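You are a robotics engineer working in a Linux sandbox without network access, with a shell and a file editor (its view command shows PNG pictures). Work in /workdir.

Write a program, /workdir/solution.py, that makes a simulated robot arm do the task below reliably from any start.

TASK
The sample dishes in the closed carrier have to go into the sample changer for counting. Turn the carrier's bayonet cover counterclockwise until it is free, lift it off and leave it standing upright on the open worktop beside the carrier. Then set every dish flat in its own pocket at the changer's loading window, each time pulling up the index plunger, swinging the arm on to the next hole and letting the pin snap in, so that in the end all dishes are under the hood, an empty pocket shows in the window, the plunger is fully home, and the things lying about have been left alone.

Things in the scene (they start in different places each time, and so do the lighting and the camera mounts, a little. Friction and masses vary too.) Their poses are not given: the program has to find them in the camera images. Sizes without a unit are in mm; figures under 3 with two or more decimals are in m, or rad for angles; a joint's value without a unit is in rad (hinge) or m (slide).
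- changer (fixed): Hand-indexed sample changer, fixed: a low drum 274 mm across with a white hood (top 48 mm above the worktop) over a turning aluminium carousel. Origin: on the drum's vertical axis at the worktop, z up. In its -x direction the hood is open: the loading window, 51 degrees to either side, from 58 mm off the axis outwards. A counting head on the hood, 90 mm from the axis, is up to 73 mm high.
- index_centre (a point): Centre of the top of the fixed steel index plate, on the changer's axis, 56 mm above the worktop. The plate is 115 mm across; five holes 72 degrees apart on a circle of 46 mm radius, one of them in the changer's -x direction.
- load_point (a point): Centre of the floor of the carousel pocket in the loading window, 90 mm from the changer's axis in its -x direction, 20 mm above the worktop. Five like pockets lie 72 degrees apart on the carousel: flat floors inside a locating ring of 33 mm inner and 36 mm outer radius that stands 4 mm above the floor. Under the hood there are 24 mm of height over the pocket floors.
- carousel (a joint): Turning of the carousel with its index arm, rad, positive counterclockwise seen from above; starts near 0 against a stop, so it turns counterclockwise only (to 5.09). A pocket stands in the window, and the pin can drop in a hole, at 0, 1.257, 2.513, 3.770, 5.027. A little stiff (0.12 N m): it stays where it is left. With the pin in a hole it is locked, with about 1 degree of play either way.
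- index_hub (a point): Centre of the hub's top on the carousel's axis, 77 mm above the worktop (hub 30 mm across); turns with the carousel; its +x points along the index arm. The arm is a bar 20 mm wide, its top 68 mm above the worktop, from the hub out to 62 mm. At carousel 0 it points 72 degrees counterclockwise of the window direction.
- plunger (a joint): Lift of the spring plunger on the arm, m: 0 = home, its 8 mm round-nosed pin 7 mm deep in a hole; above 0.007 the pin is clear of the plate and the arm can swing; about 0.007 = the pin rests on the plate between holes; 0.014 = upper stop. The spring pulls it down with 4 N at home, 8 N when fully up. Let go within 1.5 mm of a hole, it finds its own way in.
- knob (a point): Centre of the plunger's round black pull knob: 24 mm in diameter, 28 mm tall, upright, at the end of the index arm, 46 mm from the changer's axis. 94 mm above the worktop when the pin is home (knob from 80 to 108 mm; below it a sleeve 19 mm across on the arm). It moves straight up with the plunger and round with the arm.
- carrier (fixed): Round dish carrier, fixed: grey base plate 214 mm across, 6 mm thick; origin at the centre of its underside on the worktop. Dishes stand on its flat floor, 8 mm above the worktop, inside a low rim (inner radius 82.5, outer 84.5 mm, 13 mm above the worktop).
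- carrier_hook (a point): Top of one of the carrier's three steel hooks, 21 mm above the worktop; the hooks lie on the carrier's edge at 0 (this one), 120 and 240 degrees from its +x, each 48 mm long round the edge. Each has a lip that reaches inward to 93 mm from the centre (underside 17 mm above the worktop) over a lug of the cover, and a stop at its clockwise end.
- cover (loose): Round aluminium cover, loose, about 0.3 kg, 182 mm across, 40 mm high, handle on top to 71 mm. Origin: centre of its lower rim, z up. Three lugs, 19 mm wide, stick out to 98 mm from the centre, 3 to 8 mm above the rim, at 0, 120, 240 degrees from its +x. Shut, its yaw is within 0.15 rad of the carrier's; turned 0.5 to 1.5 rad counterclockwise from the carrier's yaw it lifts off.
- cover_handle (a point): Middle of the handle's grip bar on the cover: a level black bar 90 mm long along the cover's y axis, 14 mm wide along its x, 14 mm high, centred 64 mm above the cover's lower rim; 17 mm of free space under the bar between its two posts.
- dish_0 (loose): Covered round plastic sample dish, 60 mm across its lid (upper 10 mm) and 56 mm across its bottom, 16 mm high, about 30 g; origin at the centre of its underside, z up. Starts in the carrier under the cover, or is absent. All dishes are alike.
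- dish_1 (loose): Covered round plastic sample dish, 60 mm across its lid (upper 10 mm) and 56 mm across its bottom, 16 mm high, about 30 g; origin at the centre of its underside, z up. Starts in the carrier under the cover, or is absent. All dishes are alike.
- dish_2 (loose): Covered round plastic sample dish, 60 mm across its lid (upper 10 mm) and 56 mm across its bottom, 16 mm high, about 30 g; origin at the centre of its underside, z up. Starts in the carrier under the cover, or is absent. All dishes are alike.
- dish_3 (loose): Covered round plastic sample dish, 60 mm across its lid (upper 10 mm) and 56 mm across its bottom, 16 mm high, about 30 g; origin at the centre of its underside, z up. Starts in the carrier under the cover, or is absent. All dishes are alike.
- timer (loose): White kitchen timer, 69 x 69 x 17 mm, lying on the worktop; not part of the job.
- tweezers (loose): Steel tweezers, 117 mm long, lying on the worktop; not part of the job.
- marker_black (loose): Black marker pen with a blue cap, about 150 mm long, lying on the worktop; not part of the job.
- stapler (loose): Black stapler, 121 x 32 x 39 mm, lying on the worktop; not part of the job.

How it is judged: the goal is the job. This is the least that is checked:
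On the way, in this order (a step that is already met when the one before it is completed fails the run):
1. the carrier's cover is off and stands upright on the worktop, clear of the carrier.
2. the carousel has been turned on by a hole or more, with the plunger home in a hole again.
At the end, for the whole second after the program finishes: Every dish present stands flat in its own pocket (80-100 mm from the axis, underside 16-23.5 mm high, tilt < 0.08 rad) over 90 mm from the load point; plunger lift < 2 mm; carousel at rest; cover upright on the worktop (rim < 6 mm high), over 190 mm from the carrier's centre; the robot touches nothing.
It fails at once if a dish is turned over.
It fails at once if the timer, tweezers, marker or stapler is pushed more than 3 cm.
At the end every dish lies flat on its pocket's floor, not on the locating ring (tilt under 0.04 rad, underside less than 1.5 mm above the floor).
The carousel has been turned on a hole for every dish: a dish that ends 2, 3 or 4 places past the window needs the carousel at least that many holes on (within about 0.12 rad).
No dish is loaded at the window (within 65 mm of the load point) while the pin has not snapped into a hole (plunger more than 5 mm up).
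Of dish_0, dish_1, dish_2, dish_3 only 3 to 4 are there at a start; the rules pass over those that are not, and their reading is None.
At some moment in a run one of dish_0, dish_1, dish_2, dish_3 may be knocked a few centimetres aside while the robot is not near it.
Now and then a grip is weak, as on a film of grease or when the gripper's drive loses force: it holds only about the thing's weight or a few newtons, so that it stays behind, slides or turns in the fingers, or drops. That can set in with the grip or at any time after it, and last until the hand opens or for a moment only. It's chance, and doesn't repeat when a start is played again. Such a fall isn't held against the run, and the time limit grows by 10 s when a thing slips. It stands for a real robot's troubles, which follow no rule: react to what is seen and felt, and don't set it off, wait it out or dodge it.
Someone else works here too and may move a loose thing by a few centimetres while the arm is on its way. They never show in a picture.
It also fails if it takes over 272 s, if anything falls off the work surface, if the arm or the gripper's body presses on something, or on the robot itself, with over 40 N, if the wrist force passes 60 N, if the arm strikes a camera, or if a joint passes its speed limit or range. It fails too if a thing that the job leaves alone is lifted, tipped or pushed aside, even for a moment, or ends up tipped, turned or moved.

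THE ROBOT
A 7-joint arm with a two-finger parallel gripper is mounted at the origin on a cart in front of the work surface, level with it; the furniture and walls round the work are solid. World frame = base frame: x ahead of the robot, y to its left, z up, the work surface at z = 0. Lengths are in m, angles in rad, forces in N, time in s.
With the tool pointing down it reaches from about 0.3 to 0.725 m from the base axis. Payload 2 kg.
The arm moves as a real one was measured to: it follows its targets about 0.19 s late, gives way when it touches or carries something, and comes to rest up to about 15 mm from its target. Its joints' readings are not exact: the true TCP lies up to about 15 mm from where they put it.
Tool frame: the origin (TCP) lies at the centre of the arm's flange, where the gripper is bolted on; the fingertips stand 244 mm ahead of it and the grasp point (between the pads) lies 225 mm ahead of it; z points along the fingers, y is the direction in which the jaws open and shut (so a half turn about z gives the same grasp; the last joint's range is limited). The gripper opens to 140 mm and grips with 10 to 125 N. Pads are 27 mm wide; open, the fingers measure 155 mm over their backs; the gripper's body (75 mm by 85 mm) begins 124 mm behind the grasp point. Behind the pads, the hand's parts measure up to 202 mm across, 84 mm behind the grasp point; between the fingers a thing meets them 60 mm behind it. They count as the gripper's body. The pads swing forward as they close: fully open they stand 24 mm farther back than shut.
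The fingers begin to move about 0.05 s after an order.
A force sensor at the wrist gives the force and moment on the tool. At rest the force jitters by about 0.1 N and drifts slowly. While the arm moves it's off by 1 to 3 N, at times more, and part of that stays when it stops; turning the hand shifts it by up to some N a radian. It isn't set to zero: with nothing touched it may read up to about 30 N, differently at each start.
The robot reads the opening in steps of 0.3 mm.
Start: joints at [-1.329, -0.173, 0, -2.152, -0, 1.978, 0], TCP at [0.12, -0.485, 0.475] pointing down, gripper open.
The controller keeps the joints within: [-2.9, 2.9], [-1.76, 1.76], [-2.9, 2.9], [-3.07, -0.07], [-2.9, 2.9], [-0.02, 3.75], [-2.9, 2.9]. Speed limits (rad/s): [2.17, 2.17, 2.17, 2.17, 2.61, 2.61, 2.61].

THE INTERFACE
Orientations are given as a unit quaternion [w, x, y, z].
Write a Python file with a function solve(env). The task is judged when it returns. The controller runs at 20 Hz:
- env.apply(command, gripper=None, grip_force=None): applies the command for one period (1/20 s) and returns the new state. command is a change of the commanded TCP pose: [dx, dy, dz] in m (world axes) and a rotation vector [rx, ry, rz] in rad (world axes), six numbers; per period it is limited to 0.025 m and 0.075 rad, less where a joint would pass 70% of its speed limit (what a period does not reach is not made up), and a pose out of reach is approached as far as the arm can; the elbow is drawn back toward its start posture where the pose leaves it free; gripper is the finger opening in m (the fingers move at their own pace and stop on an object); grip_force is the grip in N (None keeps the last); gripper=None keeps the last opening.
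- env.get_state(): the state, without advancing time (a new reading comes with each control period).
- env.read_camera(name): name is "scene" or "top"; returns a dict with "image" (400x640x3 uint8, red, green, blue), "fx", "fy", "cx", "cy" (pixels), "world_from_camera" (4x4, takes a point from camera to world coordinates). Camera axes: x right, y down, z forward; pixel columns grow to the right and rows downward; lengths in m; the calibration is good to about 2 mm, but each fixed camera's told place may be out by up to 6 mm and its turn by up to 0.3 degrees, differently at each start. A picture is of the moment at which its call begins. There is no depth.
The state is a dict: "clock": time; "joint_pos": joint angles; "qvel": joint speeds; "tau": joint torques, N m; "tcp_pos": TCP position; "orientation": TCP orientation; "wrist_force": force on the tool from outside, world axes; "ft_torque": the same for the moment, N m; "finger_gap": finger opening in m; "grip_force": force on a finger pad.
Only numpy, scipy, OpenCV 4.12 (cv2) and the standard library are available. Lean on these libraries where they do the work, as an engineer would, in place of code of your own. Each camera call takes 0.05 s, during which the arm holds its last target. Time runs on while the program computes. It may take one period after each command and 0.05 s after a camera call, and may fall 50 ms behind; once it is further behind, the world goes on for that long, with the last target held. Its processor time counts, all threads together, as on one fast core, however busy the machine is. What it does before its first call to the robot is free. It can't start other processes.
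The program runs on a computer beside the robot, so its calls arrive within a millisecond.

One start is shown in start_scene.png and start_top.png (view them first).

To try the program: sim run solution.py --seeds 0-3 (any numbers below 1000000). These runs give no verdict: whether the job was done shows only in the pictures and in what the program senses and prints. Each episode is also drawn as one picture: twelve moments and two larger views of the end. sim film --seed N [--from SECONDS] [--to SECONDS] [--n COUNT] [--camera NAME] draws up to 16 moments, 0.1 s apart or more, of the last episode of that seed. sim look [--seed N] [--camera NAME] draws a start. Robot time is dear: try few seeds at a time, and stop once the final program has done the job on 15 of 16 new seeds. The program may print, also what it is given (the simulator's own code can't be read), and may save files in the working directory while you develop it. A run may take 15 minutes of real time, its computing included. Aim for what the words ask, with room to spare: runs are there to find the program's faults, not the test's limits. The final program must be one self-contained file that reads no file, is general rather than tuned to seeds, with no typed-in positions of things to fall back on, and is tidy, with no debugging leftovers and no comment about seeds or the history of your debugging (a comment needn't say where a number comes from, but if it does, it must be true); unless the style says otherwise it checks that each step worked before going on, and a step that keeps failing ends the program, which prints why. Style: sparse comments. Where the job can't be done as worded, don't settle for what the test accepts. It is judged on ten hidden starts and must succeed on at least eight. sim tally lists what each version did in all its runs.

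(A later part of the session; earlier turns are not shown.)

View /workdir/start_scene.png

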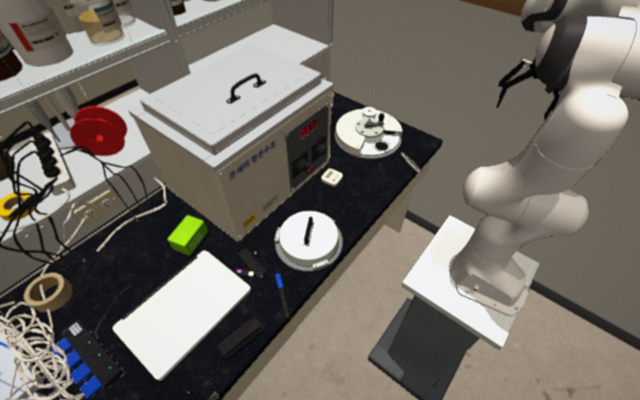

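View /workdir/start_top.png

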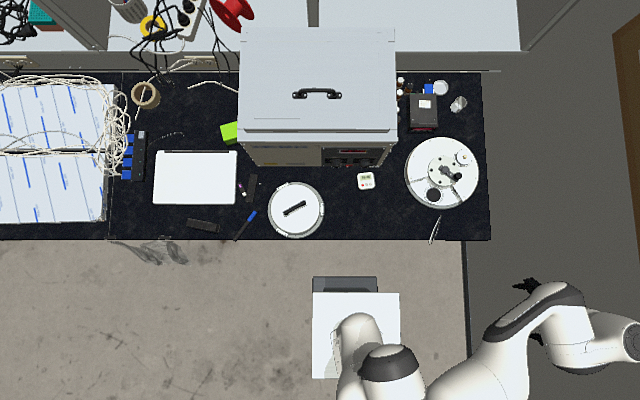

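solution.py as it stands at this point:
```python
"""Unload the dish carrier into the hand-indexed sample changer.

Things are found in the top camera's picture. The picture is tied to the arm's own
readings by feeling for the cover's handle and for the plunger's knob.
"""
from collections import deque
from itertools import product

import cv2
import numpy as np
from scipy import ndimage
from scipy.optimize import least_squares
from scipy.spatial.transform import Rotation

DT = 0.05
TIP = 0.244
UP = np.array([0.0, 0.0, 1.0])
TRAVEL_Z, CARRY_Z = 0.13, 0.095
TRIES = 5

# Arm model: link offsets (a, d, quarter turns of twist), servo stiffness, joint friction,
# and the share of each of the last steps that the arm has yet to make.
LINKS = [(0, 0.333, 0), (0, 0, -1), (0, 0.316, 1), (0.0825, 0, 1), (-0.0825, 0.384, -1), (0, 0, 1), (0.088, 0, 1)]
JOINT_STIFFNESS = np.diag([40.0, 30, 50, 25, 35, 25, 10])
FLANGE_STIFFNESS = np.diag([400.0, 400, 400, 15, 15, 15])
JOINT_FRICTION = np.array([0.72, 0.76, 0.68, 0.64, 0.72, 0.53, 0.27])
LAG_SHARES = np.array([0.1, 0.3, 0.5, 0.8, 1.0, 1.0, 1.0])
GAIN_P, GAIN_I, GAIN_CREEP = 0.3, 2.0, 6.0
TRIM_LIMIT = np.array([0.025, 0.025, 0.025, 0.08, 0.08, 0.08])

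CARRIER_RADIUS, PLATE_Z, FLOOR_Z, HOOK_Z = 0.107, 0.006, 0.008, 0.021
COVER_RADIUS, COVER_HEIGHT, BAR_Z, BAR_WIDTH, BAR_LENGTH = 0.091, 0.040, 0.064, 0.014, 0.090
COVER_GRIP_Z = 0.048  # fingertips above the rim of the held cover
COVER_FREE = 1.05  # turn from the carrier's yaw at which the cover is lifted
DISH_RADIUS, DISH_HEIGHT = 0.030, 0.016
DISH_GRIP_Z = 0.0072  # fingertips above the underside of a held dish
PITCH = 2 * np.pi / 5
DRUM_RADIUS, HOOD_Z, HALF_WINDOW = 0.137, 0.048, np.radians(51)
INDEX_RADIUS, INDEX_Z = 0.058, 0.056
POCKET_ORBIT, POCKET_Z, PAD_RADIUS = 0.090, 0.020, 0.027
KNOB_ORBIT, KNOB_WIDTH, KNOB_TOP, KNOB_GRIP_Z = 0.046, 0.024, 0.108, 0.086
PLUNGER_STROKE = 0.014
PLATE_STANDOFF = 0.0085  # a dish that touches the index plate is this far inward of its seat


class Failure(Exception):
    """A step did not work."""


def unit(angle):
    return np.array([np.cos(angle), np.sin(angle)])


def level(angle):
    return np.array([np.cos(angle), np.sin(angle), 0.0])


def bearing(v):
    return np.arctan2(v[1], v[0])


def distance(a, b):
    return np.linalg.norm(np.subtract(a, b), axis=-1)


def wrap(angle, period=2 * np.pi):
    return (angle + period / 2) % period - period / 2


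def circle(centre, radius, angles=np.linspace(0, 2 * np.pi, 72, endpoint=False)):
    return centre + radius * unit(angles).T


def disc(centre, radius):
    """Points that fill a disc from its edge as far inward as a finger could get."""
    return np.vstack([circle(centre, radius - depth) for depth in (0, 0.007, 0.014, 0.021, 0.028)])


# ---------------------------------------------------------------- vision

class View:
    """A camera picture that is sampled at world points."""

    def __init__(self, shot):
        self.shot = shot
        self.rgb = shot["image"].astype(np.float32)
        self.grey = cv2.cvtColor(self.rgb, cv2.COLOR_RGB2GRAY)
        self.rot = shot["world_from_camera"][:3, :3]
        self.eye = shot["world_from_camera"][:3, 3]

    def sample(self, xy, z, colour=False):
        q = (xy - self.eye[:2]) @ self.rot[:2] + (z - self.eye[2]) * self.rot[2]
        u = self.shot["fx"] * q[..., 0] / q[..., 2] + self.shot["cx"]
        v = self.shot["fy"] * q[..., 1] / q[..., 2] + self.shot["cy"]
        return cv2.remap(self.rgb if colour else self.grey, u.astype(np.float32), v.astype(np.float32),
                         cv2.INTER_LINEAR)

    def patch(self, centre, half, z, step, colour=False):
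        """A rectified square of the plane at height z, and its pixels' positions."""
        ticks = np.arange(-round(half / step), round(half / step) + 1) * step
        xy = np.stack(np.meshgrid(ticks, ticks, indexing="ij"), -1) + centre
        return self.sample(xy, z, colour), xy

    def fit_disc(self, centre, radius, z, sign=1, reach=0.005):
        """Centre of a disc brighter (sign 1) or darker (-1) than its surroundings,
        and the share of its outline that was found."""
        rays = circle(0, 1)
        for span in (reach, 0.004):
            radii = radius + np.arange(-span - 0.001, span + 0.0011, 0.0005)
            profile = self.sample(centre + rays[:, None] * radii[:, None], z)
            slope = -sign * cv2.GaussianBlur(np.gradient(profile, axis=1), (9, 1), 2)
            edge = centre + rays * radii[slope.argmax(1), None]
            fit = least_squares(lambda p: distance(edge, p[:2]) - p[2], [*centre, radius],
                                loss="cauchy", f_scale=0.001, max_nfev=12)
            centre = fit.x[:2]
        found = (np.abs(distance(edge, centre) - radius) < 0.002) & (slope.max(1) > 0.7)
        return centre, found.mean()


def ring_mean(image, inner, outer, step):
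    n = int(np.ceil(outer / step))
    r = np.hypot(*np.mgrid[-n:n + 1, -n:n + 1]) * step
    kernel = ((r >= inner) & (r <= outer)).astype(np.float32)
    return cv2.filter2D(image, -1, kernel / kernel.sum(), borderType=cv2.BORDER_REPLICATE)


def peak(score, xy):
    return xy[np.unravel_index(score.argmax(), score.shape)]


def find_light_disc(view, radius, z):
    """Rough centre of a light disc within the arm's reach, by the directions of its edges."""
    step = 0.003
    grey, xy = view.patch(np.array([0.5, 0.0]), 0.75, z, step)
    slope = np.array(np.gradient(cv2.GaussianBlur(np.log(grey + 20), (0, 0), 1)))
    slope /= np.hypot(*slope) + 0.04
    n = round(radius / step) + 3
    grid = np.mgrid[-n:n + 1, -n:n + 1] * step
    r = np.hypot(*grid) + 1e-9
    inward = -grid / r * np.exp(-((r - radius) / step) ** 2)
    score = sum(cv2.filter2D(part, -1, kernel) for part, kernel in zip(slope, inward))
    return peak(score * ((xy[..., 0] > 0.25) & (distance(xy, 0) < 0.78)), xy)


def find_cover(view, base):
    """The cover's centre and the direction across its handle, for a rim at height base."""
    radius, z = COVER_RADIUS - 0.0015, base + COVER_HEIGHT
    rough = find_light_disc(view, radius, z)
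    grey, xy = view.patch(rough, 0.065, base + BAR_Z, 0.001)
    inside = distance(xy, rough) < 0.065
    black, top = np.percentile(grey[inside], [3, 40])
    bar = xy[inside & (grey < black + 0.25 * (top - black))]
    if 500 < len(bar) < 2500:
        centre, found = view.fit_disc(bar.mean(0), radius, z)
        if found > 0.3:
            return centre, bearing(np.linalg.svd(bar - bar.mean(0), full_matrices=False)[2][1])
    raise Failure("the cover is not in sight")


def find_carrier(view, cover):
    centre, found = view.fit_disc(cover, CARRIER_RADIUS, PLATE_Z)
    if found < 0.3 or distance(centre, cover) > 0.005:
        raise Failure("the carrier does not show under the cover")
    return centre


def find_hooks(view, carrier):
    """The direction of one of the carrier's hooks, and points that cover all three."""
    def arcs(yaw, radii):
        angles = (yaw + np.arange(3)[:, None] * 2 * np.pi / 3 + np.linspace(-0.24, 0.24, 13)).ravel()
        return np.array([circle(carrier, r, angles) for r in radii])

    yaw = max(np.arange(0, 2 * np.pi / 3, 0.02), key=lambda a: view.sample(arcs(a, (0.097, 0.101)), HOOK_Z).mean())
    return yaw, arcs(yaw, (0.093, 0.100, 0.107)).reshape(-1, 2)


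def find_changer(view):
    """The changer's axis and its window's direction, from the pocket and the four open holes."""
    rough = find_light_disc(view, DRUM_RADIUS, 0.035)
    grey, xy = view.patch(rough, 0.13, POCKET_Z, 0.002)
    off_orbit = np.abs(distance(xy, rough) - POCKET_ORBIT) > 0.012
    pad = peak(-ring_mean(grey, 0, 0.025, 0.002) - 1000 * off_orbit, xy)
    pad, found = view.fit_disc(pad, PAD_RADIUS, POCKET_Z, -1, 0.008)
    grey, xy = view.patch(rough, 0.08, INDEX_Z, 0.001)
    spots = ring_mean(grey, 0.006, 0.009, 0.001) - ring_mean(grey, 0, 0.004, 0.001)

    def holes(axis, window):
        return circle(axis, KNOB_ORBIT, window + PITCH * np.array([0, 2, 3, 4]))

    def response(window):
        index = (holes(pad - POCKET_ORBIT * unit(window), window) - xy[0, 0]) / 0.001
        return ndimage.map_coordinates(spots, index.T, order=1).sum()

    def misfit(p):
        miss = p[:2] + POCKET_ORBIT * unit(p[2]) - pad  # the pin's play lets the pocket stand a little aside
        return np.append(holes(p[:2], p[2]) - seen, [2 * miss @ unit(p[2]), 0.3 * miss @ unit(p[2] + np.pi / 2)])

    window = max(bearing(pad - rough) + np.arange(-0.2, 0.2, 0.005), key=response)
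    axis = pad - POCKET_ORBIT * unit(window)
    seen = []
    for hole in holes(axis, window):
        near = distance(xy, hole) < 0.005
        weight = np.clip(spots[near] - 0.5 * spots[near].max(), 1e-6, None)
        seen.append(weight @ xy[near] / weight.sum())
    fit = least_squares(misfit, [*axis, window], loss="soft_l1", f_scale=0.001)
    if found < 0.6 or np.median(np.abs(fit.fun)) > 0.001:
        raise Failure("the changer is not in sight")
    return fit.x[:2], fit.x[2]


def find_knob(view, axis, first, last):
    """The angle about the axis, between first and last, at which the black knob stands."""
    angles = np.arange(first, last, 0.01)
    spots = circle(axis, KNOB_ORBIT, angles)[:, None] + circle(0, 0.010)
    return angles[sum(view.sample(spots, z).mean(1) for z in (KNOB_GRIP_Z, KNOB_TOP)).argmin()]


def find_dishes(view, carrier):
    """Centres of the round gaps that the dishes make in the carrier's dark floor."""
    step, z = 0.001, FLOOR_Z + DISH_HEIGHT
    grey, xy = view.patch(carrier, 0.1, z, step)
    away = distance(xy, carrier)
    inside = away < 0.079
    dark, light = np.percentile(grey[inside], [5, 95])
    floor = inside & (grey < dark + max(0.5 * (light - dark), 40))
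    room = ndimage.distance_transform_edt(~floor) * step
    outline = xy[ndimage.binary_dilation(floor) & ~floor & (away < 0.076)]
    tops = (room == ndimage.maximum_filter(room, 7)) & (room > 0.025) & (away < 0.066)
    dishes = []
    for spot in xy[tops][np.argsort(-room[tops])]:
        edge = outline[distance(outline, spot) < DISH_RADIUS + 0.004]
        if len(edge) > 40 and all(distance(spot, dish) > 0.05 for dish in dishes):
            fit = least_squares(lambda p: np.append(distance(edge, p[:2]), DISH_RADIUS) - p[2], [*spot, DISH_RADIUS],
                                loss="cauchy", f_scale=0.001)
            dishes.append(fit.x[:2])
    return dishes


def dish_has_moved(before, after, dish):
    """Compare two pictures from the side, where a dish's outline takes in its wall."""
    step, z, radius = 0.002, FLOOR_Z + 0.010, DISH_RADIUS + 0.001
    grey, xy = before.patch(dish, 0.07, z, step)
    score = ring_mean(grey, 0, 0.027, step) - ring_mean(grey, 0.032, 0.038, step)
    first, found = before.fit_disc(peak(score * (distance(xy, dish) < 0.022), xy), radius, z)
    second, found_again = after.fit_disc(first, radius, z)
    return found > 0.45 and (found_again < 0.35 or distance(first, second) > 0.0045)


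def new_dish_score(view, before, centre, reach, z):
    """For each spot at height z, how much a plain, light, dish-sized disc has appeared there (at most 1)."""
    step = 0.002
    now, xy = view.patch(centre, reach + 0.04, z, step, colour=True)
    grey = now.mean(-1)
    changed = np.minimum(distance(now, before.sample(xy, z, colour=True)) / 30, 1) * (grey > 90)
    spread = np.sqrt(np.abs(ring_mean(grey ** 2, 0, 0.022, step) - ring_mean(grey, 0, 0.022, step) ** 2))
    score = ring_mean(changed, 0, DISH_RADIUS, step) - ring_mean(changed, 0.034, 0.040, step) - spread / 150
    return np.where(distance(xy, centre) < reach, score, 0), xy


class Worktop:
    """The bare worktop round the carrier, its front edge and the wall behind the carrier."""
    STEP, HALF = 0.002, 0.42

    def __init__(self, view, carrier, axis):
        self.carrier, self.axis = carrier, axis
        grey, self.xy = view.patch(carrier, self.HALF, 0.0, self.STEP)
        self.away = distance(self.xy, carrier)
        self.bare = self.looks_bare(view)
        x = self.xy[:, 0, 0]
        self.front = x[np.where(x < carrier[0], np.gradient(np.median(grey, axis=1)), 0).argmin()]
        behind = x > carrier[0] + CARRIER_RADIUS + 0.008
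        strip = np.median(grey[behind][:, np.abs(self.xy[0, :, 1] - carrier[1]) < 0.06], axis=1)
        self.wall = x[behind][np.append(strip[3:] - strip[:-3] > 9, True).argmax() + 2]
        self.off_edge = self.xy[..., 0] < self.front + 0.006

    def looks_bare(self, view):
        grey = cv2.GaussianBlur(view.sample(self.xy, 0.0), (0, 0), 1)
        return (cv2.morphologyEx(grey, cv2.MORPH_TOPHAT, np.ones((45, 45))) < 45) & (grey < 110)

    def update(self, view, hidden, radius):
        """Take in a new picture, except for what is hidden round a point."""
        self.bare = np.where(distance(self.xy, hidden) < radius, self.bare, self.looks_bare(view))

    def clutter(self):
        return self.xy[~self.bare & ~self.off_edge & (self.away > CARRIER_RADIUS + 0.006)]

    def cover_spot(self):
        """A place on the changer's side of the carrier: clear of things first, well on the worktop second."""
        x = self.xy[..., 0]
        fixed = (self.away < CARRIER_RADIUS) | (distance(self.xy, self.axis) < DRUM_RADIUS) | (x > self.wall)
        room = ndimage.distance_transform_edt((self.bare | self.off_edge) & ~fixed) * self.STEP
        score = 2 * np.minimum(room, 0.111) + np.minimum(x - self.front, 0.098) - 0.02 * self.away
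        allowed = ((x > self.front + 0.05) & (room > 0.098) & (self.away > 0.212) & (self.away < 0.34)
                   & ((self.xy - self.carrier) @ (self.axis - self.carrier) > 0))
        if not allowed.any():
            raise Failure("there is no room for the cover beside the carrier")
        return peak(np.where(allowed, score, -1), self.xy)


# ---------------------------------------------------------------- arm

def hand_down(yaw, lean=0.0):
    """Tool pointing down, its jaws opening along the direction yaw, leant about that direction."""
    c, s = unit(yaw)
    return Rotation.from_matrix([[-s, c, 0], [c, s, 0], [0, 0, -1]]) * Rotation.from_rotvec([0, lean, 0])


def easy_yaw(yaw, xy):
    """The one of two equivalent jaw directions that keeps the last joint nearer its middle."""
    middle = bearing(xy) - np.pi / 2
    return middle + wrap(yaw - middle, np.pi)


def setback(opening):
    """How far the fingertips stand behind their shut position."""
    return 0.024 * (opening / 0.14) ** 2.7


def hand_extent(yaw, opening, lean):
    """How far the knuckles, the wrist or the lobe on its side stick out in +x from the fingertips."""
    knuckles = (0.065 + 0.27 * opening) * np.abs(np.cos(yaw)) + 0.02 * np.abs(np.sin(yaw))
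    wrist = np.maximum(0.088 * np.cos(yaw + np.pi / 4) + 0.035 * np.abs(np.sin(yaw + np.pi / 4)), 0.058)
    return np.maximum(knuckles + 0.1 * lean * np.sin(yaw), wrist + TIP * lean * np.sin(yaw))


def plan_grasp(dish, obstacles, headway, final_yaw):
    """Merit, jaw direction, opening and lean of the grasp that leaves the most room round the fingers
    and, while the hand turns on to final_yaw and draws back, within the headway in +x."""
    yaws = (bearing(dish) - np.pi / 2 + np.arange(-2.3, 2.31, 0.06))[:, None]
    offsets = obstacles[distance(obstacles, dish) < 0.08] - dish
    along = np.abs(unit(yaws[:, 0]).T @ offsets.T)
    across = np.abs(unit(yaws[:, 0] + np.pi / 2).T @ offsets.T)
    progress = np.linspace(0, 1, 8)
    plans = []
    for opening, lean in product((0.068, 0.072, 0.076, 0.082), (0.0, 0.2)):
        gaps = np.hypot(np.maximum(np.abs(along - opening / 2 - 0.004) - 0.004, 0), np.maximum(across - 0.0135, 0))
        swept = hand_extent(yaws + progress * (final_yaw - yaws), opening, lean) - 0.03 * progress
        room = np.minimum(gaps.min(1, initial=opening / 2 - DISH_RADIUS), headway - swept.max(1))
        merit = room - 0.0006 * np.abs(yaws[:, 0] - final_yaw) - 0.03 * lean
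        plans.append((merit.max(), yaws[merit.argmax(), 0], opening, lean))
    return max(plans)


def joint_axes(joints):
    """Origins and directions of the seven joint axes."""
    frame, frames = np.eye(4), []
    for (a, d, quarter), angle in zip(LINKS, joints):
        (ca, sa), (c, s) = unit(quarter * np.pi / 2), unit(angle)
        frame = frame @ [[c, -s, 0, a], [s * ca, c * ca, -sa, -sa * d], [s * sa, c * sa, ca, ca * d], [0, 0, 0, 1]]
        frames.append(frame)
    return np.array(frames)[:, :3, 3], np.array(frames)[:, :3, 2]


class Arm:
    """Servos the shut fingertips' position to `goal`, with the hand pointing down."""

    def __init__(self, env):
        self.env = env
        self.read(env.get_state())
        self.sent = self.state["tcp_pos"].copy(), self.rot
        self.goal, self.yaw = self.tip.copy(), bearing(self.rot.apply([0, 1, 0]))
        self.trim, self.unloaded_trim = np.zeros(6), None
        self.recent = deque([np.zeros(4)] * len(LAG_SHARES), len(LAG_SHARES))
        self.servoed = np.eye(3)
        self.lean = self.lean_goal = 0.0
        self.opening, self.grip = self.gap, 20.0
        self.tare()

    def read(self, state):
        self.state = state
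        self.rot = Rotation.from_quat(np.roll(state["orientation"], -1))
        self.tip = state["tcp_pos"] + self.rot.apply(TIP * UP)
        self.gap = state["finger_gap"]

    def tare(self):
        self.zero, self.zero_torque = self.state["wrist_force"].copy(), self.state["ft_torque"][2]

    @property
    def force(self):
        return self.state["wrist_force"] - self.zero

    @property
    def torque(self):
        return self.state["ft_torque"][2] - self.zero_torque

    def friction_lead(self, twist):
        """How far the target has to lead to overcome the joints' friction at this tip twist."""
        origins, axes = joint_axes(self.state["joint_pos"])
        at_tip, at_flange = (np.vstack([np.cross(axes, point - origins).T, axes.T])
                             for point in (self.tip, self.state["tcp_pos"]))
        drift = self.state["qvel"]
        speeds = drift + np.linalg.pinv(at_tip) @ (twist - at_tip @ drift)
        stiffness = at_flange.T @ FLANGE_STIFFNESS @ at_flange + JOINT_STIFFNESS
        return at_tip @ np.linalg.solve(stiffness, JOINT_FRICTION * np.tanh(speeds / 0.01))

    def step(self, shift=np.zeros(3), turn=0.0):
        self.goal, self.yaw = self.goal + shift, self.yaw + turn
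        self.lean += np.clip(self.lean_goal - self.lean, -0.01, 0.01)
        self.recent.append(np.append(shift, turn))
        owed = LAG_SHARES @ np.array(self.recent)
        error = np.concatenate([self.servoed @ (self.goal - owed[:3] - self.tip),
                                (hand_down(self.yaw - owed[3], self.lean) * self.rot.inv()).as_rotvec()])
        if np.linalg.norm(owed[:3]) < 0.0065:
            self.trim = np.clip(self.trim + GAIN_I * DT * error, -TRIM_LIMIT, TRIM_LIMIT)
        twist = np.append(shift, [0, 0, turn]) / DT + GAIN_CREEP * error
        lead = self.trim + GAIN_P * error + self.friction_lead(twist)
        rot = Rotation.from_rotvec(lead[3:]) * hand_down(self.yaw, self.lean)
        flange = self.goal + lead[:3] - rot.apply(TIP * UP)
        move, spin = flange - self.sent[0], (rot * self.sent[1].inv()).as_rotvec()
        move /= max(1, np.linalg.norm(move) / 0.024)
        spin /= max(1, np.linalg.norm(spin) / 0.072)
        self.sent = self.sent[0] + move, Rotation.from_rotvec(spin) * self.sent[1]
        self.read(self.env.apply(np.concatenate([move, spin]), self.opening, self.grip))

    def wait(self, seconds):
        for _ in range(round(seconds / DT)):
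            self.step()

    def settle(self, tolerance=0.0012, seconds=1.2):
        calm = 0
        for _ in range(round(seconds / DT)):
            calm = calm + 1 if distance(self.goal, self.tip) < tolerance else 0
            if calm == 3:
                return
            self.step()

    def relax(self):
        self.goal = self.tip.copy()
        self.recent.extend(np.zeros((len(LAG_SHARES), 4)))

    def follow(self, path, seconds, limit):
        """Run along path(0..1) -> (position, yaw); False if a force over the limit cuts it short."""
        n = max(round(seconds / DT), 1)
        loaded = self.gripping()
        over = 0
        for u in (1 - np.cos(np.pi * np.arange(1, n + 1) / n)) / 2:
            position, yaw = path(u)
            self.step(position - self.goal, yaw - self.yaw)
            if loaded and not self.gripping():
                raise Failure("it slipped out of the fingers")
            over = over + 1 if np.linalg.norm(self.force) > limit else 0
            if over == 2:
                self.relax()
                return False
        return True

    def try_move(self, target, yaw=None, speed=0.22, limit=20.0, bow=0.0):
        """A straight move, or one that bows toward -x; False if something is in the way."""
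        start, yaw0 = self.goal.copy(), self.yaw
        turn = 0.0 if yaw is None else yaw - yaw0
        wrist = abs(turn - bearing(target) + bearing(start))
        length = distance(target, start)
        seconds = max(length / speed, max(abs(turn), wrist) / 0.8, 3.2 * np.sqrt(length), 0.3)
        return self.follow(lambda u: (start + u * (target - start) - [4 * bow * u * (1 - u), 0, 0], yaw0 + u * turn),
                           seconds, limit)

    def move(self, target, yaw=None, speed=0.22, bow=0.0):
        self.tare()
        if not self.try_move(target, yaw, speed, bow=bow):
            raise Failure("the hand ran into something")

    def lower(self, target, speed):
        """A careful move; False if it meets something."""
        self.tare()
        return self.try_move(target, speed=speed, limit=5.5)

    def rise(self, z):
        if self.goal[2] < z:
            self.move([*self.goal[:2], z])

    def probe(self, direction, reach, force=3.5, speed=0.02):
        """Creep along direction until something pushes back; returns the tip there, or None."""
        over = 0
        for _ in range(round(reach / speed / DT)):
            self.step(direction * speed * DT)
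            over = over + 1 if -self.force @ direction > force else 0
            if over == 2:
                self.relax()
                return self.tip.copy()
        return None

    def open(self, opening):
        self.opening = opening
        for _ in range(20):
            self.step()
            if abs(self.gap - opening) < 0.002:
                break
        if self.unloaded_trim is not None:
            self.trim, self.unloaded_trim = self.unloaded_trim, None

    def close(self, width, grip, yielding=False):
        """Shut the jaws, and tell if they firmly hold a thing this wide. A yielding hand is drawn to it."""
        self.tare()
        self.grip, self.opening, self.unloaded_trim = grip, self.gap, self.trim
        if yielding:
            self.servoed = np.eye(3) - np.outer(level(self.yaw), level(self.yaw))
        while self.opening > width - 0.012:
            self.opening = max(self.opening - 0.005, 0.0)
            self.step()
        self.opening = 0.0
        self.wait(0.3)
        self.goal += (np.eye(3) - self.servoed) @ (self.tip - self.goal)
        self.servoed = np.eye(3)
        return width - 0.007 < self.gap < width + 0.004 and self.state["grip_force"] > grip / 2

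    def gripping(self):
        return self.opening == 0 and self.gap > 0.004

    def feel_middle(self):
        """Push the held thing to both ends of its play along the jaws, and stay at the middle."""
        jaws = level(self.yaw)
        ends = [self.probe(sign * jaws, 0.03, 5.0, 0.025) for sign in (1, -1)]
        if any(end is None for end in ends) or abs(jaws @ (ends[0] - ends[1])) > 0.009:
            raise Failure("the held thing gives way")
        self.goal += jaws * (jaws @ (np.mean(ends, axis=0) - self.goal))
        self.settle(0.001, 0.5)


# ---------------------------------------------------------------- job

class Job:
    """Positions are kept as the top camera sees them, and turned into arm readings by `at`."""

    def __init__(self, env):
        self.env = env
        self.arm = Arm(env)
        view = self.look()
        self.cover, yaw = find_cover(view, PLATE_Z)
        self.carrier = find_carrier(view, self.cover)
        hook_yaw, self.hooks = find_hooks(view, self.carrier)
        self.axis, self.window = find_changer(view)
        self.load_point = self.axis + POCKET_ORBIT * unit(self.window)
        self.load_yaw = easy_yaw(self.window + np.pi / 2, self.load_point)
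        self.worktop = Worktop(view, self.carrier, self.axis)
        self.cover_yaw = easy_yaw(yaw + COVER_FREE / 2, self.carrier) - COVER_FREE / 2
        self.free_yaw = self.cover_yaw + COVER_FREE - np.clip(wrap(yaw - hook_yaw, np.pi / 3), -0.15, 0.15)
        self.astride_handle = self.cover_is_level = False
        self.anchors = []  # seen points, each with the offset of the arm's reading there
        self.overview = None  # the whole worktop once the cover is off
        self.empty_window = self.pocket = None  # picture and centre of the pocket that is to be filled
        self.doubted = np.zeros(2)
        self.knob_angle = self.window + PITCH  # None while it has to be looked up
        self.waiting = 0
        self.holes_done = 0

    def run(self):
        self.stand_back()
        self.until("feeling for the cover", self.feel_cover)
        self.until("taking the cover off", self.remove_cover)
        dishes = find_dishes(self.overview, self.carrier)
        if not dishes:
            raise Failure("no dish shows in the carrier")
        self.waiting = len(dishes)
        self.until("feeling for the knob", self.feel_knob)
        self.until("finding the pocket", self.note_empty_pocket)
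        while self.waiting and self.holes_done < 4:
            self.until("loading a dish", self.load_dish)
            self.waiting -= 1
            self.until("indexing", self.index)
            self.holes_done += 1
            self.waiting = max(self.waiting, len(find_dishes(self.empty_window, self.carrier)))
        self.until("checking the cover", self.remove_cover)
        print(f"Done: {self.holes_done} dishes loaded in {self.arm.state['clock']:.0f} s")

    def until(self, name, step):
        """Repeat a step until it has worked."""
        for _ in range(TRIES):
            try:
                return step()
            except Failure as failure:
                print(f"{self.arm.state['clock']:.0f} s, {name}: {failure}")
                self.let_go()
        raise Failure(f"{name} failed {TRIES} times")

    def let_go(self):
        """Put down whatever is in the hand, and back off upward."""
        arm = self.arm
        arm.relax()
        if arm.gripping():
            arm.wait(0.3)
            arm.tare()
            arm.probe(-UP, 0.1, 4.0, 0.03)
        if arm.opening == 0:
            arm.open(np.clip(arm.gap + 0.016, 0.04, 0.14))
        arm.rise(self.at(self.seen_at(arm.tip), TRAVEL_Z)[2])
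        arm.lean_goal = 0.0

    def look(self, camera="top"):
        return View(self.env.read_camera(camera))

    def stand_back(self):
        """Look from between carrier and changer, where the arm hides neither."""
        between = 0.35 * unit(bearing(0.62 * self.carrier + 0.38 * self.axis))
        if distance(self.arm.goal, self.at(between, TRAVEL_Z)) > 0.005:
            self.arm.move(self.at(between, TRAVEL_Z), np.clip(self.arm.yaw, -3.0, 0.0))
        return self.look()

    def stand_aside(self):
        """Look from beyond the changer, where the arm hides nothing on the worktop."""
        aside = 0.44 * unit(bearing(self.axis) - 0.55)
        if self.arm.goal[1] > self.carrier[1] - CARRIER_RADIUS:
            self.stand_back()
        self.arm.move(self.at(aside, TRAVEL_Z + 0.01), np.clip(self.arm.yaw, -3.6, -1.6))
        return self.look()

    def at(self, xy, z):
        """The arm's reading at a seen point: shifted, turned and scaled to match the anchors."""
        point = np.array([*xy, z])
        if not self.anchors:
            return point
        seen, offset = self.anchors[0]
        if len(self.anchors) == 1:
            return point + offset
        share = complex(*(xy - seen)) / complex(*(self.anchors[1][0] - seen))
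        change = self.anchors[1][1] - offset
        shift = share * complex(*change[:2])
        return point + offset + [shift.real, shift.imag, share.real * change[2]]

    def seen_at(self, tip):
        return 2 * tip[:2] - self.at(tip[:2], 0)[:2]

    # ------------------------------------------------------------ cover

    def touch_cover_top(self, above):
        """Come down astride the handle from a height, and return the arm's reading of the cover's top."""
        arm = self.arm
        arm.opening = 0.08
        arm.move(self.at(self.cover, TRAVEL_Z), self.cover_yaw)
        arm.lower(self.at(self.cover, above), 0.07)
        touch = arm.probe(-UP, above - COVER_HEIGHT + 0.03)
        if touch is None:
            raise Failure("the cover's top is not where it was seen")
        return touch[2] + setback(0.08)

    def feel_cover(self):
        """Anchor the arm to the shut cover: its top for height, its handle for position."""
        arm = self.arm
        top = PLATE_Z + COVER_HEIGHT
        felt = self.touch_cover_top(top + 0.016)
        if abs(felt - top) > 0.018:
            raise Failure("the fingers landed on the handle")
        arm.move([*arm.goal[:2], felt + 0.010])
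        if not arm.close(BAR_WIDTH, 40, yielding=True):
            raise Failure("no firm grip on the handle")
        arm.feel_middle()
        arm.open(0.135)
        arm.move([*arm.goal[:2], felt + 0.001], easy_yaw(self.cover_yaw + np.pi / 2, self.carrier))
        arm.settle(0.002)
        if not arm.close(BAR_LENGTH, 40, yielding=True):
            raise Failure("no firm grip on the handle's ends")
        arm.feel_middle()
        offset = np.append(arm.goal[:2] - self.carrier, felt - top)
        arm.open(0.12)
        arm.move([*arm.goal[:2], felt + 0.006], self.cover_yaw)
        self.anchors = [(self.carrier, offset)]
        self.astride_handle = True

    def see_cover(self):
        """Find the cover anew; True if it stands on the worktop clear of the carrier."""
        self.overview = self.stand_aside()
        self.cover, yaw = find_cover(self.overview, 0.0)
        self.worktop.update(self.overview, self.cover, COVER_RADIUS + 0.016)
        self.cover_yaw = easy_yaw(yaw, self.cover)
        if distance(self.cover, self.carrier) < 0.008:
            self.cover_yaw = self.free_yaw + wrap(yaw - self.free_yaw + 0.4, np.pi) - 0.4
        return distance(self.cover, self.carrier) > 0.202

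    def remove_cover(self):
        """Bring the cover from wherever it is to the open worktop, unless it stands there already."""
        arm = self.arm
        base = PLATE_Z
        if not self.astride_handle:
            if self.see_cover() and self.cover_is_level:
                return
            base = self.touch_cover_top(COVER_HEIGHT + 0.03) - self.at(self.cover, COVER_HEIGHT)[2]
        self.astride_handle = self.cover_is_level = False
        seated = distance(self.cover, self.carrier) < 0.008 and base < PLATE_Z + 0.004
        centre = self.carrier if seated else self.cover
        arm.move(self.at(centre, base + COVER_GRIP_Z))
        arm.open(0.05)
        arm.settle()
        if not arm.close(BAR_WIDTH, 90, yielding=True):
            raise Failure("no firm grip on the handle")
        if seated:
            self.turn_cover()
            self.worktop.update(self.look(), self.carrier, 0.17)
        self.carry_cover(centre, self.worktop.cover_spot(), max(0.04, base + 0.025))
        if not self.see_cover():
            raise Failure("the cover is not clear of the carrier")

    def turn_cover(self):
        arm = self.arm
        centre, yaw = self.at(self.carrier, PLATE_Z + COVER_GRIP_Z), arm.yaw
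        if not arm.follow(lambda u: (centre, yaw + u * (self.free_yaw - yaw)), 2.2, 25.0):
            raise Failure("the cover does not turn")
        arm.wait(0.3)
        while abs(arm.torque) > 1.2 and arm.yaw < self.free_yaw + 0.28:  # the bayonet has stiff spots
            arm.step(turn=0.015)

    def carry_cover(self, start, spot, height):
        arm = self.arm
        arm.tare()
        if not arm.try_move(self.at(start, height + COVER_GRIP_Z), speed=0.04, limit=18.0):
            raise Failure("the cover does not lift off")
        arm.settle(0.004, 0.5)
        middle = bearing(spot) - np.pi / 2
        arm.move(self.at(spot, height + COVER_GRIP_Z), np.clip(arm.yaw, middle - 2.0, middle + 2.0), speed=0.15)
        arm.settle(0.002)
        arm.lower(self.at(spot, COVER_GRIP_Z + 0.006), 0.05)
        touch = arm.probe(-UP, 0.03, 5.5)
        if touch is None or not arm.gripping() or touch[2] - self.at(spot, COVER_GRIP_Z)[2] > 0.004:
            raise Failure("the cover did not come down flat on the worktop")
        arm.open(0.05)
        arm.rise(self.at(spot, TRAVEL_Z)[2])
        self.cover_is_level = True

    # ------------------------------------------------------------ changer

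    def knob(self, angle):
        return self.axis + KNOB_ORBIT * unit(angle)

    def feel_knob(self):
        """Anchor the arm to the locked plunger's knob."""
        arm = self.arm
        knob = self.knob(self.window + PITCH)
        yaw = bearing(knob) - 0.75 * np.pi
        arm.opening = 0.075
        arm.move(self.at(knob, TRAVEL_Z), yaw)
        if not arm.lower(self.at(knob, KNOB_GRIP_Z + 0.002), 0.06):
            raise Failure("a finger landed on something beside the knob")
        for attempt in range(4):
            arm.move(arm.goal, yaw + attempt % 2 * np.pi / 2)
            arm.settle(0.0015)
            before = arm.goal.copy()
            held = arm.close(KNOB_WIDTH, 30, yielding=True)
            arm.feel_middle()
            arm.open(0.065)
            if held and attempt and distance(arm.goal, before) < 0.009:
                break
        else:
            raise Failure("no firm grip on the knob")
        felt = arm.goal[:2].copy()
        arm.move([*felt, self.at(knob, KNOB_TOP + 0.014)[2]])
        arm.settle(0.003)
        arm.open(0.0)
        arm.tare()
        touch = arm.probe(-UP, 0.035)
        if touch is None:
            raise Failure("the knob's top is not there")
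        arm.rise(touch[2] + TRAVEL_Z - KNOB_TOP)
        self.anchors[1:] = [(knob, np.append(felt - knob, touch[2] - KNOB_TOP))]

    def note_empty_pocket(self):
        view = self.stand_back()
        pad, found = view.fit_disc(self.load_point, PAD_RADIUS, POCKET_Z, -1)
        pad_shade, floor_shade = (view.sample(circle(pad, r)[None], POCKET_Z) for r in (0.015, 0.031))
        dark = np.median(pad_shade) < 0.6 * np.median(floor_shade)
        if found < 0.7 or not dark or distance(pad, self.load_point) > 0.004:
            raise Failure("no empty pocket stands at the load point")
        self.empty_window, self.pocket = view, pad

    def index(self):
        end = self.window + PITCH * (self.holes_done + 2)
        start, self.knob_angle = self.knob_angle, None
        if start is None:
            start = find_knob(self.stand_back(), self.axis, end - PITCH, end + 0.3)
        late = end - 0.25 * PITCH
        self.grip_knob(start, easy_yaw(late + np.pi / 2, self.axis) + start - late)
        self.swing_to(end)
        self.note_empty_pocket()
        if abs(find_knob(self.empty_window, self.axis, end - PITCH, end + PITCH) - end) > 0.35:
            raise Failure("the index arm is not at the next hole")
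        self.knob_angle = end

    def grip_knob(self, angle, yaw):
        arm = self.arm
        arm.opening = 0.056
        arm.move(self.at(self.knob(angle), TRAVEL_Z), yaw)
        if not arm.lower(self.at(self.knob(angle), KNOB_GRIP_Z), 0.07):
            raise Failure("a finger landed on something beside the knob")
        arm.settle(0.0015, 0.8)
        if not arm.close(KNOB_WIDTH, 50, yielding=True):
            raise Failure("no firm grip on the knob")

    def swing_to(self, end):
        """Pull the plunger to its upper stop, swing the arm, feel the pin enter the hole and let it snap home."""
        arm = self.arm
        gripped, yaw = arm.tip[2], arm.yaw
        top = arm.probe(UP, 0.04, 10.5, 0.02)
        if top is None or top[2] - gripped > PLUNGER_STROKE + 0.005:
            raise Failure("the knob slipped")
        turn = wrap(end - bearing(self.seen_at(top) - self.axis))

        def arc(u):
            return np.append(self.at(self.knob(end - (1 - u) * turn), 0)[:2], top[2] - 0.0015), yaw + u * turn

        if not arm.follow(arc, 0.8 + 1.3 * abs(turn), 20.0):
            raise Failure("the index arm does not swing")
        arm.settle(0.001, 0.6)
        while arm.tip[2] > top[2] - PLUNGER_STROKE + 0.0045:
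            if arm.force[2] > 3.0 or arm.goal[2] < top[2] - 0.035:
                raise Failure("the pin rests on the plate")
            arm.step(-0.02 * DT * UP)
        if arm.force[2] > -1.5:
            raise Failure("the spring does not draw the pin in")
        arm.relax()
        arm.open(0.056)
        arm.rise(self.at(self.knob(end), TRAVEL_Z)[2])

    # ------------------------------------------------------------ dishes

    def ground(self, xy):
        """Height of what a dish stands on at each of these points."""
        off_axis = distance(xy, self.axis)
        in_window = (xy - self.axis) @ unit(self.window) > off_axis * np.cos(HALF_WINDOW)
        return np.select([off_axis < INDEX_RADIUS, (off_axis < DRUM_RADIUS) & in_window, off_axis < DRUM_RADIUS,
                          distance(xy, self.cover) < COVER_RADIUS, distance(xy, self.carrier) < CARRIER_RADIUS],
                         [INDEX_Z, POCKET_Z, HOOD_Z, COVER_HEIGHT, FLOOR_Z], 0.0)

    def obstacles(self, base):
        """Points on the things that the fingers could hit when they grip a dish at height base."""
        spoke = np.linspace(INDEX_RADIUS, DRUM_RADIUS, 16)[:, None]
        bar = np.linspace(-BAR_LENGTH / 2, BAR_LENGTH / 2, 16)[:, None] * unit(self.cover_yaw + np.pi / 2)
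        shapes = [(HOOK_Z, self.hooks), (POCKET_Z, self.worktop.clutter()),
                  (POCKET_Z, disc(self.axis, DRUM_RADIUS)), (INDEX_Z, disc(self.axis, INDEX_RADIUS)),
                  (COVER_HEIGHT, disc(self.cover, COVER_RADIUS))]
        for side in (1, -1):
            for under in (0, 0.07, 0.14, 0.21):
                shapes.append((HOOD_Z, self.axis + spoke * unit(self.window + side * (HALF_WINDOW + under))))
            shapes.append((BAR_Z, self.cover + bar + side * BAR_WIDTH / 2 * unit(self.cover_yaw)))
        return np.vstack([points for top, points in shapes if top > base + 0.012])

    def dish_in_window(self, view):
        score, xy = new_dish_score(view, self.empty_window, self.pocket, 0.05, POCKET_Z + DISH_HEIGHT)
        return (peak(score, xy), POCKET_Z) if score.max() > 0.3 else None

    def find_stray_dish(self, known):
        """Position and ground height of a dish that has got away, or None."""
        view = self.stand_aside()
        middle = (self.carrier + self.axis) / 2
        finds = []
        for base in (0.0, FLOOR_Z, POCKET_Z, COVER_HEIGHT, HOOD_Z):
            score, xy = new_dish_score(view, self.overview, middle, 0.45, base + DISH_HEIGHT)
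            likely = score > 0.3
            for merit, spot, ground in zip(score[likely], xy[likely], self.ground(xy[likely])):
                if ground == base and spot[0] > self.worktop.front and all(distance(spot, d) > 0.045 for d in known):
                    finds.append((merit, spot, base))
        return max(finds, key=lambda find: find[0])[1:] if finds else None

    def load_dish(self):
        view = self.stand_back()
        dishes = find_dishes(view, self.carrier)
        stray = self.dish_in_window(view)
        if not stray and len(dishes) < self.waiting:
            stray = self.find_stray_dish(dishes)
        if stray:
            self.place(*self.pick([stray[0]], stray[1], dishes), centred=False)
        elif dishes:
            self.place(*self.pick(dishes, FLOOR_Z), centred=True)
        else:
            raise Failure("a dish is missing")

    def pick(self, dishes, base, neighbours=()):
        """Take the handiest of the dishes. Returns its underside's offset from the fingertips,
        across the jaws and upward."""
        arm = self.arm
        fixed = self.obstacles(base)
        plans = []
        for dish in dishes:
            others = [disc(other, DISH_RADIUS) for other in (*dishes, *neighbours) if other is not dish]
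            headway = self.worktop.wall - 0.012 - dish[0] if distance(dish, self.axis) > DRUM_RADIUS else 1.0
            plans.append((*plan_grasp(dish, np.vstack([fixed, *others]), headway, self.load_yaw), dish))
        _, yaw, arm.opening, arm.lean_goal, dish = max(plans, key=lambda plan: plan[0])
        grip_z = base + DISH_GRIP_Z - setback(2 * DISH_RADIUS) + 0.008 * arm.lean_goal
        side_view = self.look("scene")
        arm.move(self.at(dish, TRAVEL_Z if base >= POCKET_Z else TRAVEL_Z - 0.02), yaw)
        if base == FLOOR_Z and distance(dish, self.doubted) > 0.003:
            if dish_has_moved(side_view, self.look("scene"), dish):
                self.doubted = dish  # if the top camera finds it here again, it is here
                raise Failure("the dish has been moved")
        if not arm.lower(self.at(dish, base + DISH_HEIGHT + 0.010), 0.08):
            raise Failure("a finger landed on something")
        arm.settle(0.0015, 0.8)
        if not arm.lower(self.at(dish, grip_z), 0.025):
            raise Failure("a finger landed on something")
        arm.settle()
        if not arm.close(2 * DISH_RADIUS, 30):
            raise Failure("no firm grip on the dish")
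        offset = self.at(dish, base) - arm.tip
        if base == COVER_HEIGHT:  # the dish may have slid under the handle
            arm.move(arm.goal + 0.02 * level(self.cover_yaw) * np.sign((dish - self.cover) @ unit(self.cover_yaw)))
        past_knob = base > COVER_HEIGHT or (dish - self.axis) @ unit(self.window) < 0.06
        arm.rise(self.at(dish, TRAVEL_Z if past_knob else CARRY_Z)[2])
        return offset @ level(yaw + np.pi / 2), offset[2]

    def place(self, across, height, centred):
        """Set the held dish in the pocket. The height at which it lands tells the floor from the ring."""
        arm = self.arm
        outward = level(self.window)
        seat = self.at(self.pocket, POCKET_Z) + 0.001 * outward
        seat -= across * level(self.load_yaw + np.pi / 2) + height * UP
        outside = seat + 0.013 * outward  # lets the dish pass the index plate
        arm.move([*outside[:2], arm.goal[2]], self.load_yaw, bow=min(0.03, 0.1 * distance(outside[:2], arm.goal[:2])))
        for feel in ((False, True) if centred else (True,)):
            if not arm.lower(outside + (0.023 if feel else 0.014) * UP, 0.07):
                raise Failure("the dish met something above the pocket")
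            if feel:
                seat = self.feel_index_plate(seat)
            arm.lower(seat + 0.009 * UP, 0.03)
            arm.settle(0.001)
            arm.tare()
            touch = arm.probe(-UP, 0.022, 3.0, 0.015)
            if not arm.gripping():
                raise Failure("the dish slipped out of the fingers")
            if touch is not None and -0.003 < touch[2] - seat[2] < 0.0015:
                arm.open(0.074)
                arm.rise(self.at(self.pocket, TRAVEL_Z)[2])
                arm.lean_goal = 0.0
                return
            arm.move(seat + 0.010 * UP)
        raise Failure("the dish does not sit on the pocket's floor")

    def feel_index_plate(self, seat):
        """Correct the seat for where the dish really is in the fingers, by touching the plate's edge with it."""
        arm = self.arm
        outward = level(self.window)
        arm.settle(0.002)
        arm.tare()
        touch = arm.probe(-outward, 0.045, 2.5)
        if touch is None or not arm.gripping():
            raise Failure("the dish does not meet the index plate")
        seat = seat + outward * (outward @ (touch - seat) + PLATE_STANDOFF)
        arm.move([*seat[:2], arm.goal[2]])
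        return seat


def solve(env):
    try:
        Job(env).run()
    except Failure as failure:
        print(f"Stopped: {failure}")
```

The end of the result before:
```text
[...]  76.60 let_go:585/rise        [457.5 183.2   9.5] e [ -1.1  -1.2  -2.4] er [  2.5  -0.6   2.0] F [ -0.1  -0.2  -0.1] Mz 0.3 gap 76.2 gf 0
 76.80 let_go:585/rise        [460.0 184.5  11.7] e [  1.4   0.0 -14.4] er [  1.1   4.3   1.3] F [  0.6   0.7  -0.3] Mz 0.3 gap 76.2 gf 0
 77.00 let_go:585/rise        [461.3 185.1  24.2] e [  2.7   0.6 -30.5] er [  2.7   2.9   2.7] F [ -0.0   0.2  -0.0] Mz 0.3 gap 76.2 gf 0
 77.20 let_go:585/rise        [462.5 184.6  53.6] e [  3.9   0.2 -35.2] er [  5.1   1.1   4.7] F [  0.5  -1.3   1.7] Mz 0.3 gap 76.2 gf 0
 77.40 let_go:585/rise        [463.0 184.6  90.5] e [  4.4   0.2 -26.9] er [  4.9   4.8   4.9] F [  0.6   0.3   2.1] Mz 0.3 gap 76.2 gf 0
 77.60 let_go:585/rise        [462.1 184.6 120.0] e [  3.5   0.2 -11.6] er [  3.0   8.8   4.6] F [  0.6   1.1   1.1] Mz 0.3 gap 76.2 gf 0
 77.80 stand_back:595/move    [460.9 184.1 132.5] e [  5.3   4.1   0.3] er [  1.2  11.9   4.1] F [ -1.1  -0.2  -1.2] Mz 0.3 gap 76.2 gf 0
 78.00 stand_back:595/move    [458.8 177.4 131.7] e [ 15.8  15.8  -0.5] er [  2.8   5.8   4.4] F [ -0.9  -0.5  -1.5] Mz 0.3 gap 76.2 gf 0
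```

```bash
cd /workdir && python3 - <<'E'
s=open('solution.py').read()
def rep(a,b,n=1):
    global s
    assert s.count(a)==n,(a,s.count(a))
    s=s.replace(a,b)
rep('''    def gripping(self):''','''    def grasp(self, thing, width, grip, yielding=False):
        opening = self.opening
        if not self.close(width, grip, yielding):
            self.open(opening)
            raise Failure(f"no firm grip on {thing}")

    def gripping(self):''')
rep('''        if not arm.close(BAR_WIDTH, 40, yielding=True):
            raise Failure("no firm grip on the handle")
''','''        arm.grasp("the handle", BAR_WIDTH, 40, yielding=True)
''')
rep('''        if not arm.close(BAR_LENGTH, 40, yielding=True):
            raise Failure("no firm grip on the handle's ends")
''','''        arm.grasp("the handle's ends", BAR_LENGTH, 40, yielding=True)
''')
rep('''        if not arm.close(BAR_WIDTH, 90, yielding=True):
            raise Failure("no firm grip on the handle")
''','''        arm.grasp("the handle", BAR_WIDTH, 90, yielding=True)
''')
rep('''        if not arm.close(KNOB_WIDTH, 50, yielding=True):
            raise Failure("no firm grip on the knob")
''','''        arm.grasp("the knob", KNOB_WIDTH, 50, yielding=True)
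''')
rep('''        if not arm.close(2 * DISH_RADIUS, 30):
            raise Failure("no firm grip on the dish")
''','''        arm.grasp("the dish", 2 * DISH_RADIUS, 30)
''')
rep("arm.probe(-UP, 0.1, 4.0, 0.03)","arm.probe(-UP, 0.1, 4.0)")
open('solution.py','w').write(s)
E
python3 - <<'E'
import re,ast
s=open('/workdir/solution.py').read()
t=ast.parse(s)
names=[n.name for n in ast.walk(t) if isinstance(n,(ast.FunctionDef,ast.ClassDef))]+[x.id for n in t.body if isinstance(n,ast.Assign) for x in ast.walk(n.targets[0]) if isinstance(x,ast.Name)]
print([n for n in names if len(re.findall(r'\b%s\b'%n,s))<2], max(map(len,s.split('\n'))), s.count('\n'))
E
sim run solution.py --seeds 200-203
```

```text
[] 118 942
seed 200: ran (122.07 s, 0.12 s of it while the program computed)
  peaks (forces smoothed over 0.04 s; joint_speed as a share of its limit): {'wrist_N': 14.95, 'joint_speed': 0.75}
  printed:
    Done: 3 dishes loaded in 121 s
seed 201: ran (123.45 s, 0.1 s of it while the program computed)
  peaks (forces smoothed over 0.04 s; joint_speed as a share of its limit): {'wrist_N': 14.61, 'joint_speed': 0.68}; upsets: ['dish_1 knocked at 23.5 s']
  printed:
    Done: 3 dishes loaded in 122 s
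seed 202: ran (121.82 s, 0.12 s of it while the program computed)
  peaks (forces smoothed over 0.04 s; joint_speed as a share of its limit): {'wrist_N': 14.54, 'joint_speed': 0.76}; upsets: ['dish_0 knocked at 32.6 s']
  printed:
    Done: 3 dishes loaded in 120 s
seed 203: ran (126.64 s, 0.09 s of it while the program computed)
  peaks (forces smoothed over 0.04 s; joint_speed as a share of its limit): {'wrist_N': 14.88, 'joint_speed': 0.65}; upsets: ['dish_3 knocked at 23.0 s']
  printed:
    98 s, loading a dish: no firm grip on the dish
    Done: 3 dishes loaded in 125 s
seed 200 drawn, picture: /workdir/pics/film_78_200.png
seed 201 drawn, picture: /workdir/pics/film_78_201.png
seed 202 drawn, picture: /workdir/pics/film_78_202.png
seed 203 drawn, picture: /workdir/pics/film_78_203.png
4 run
```

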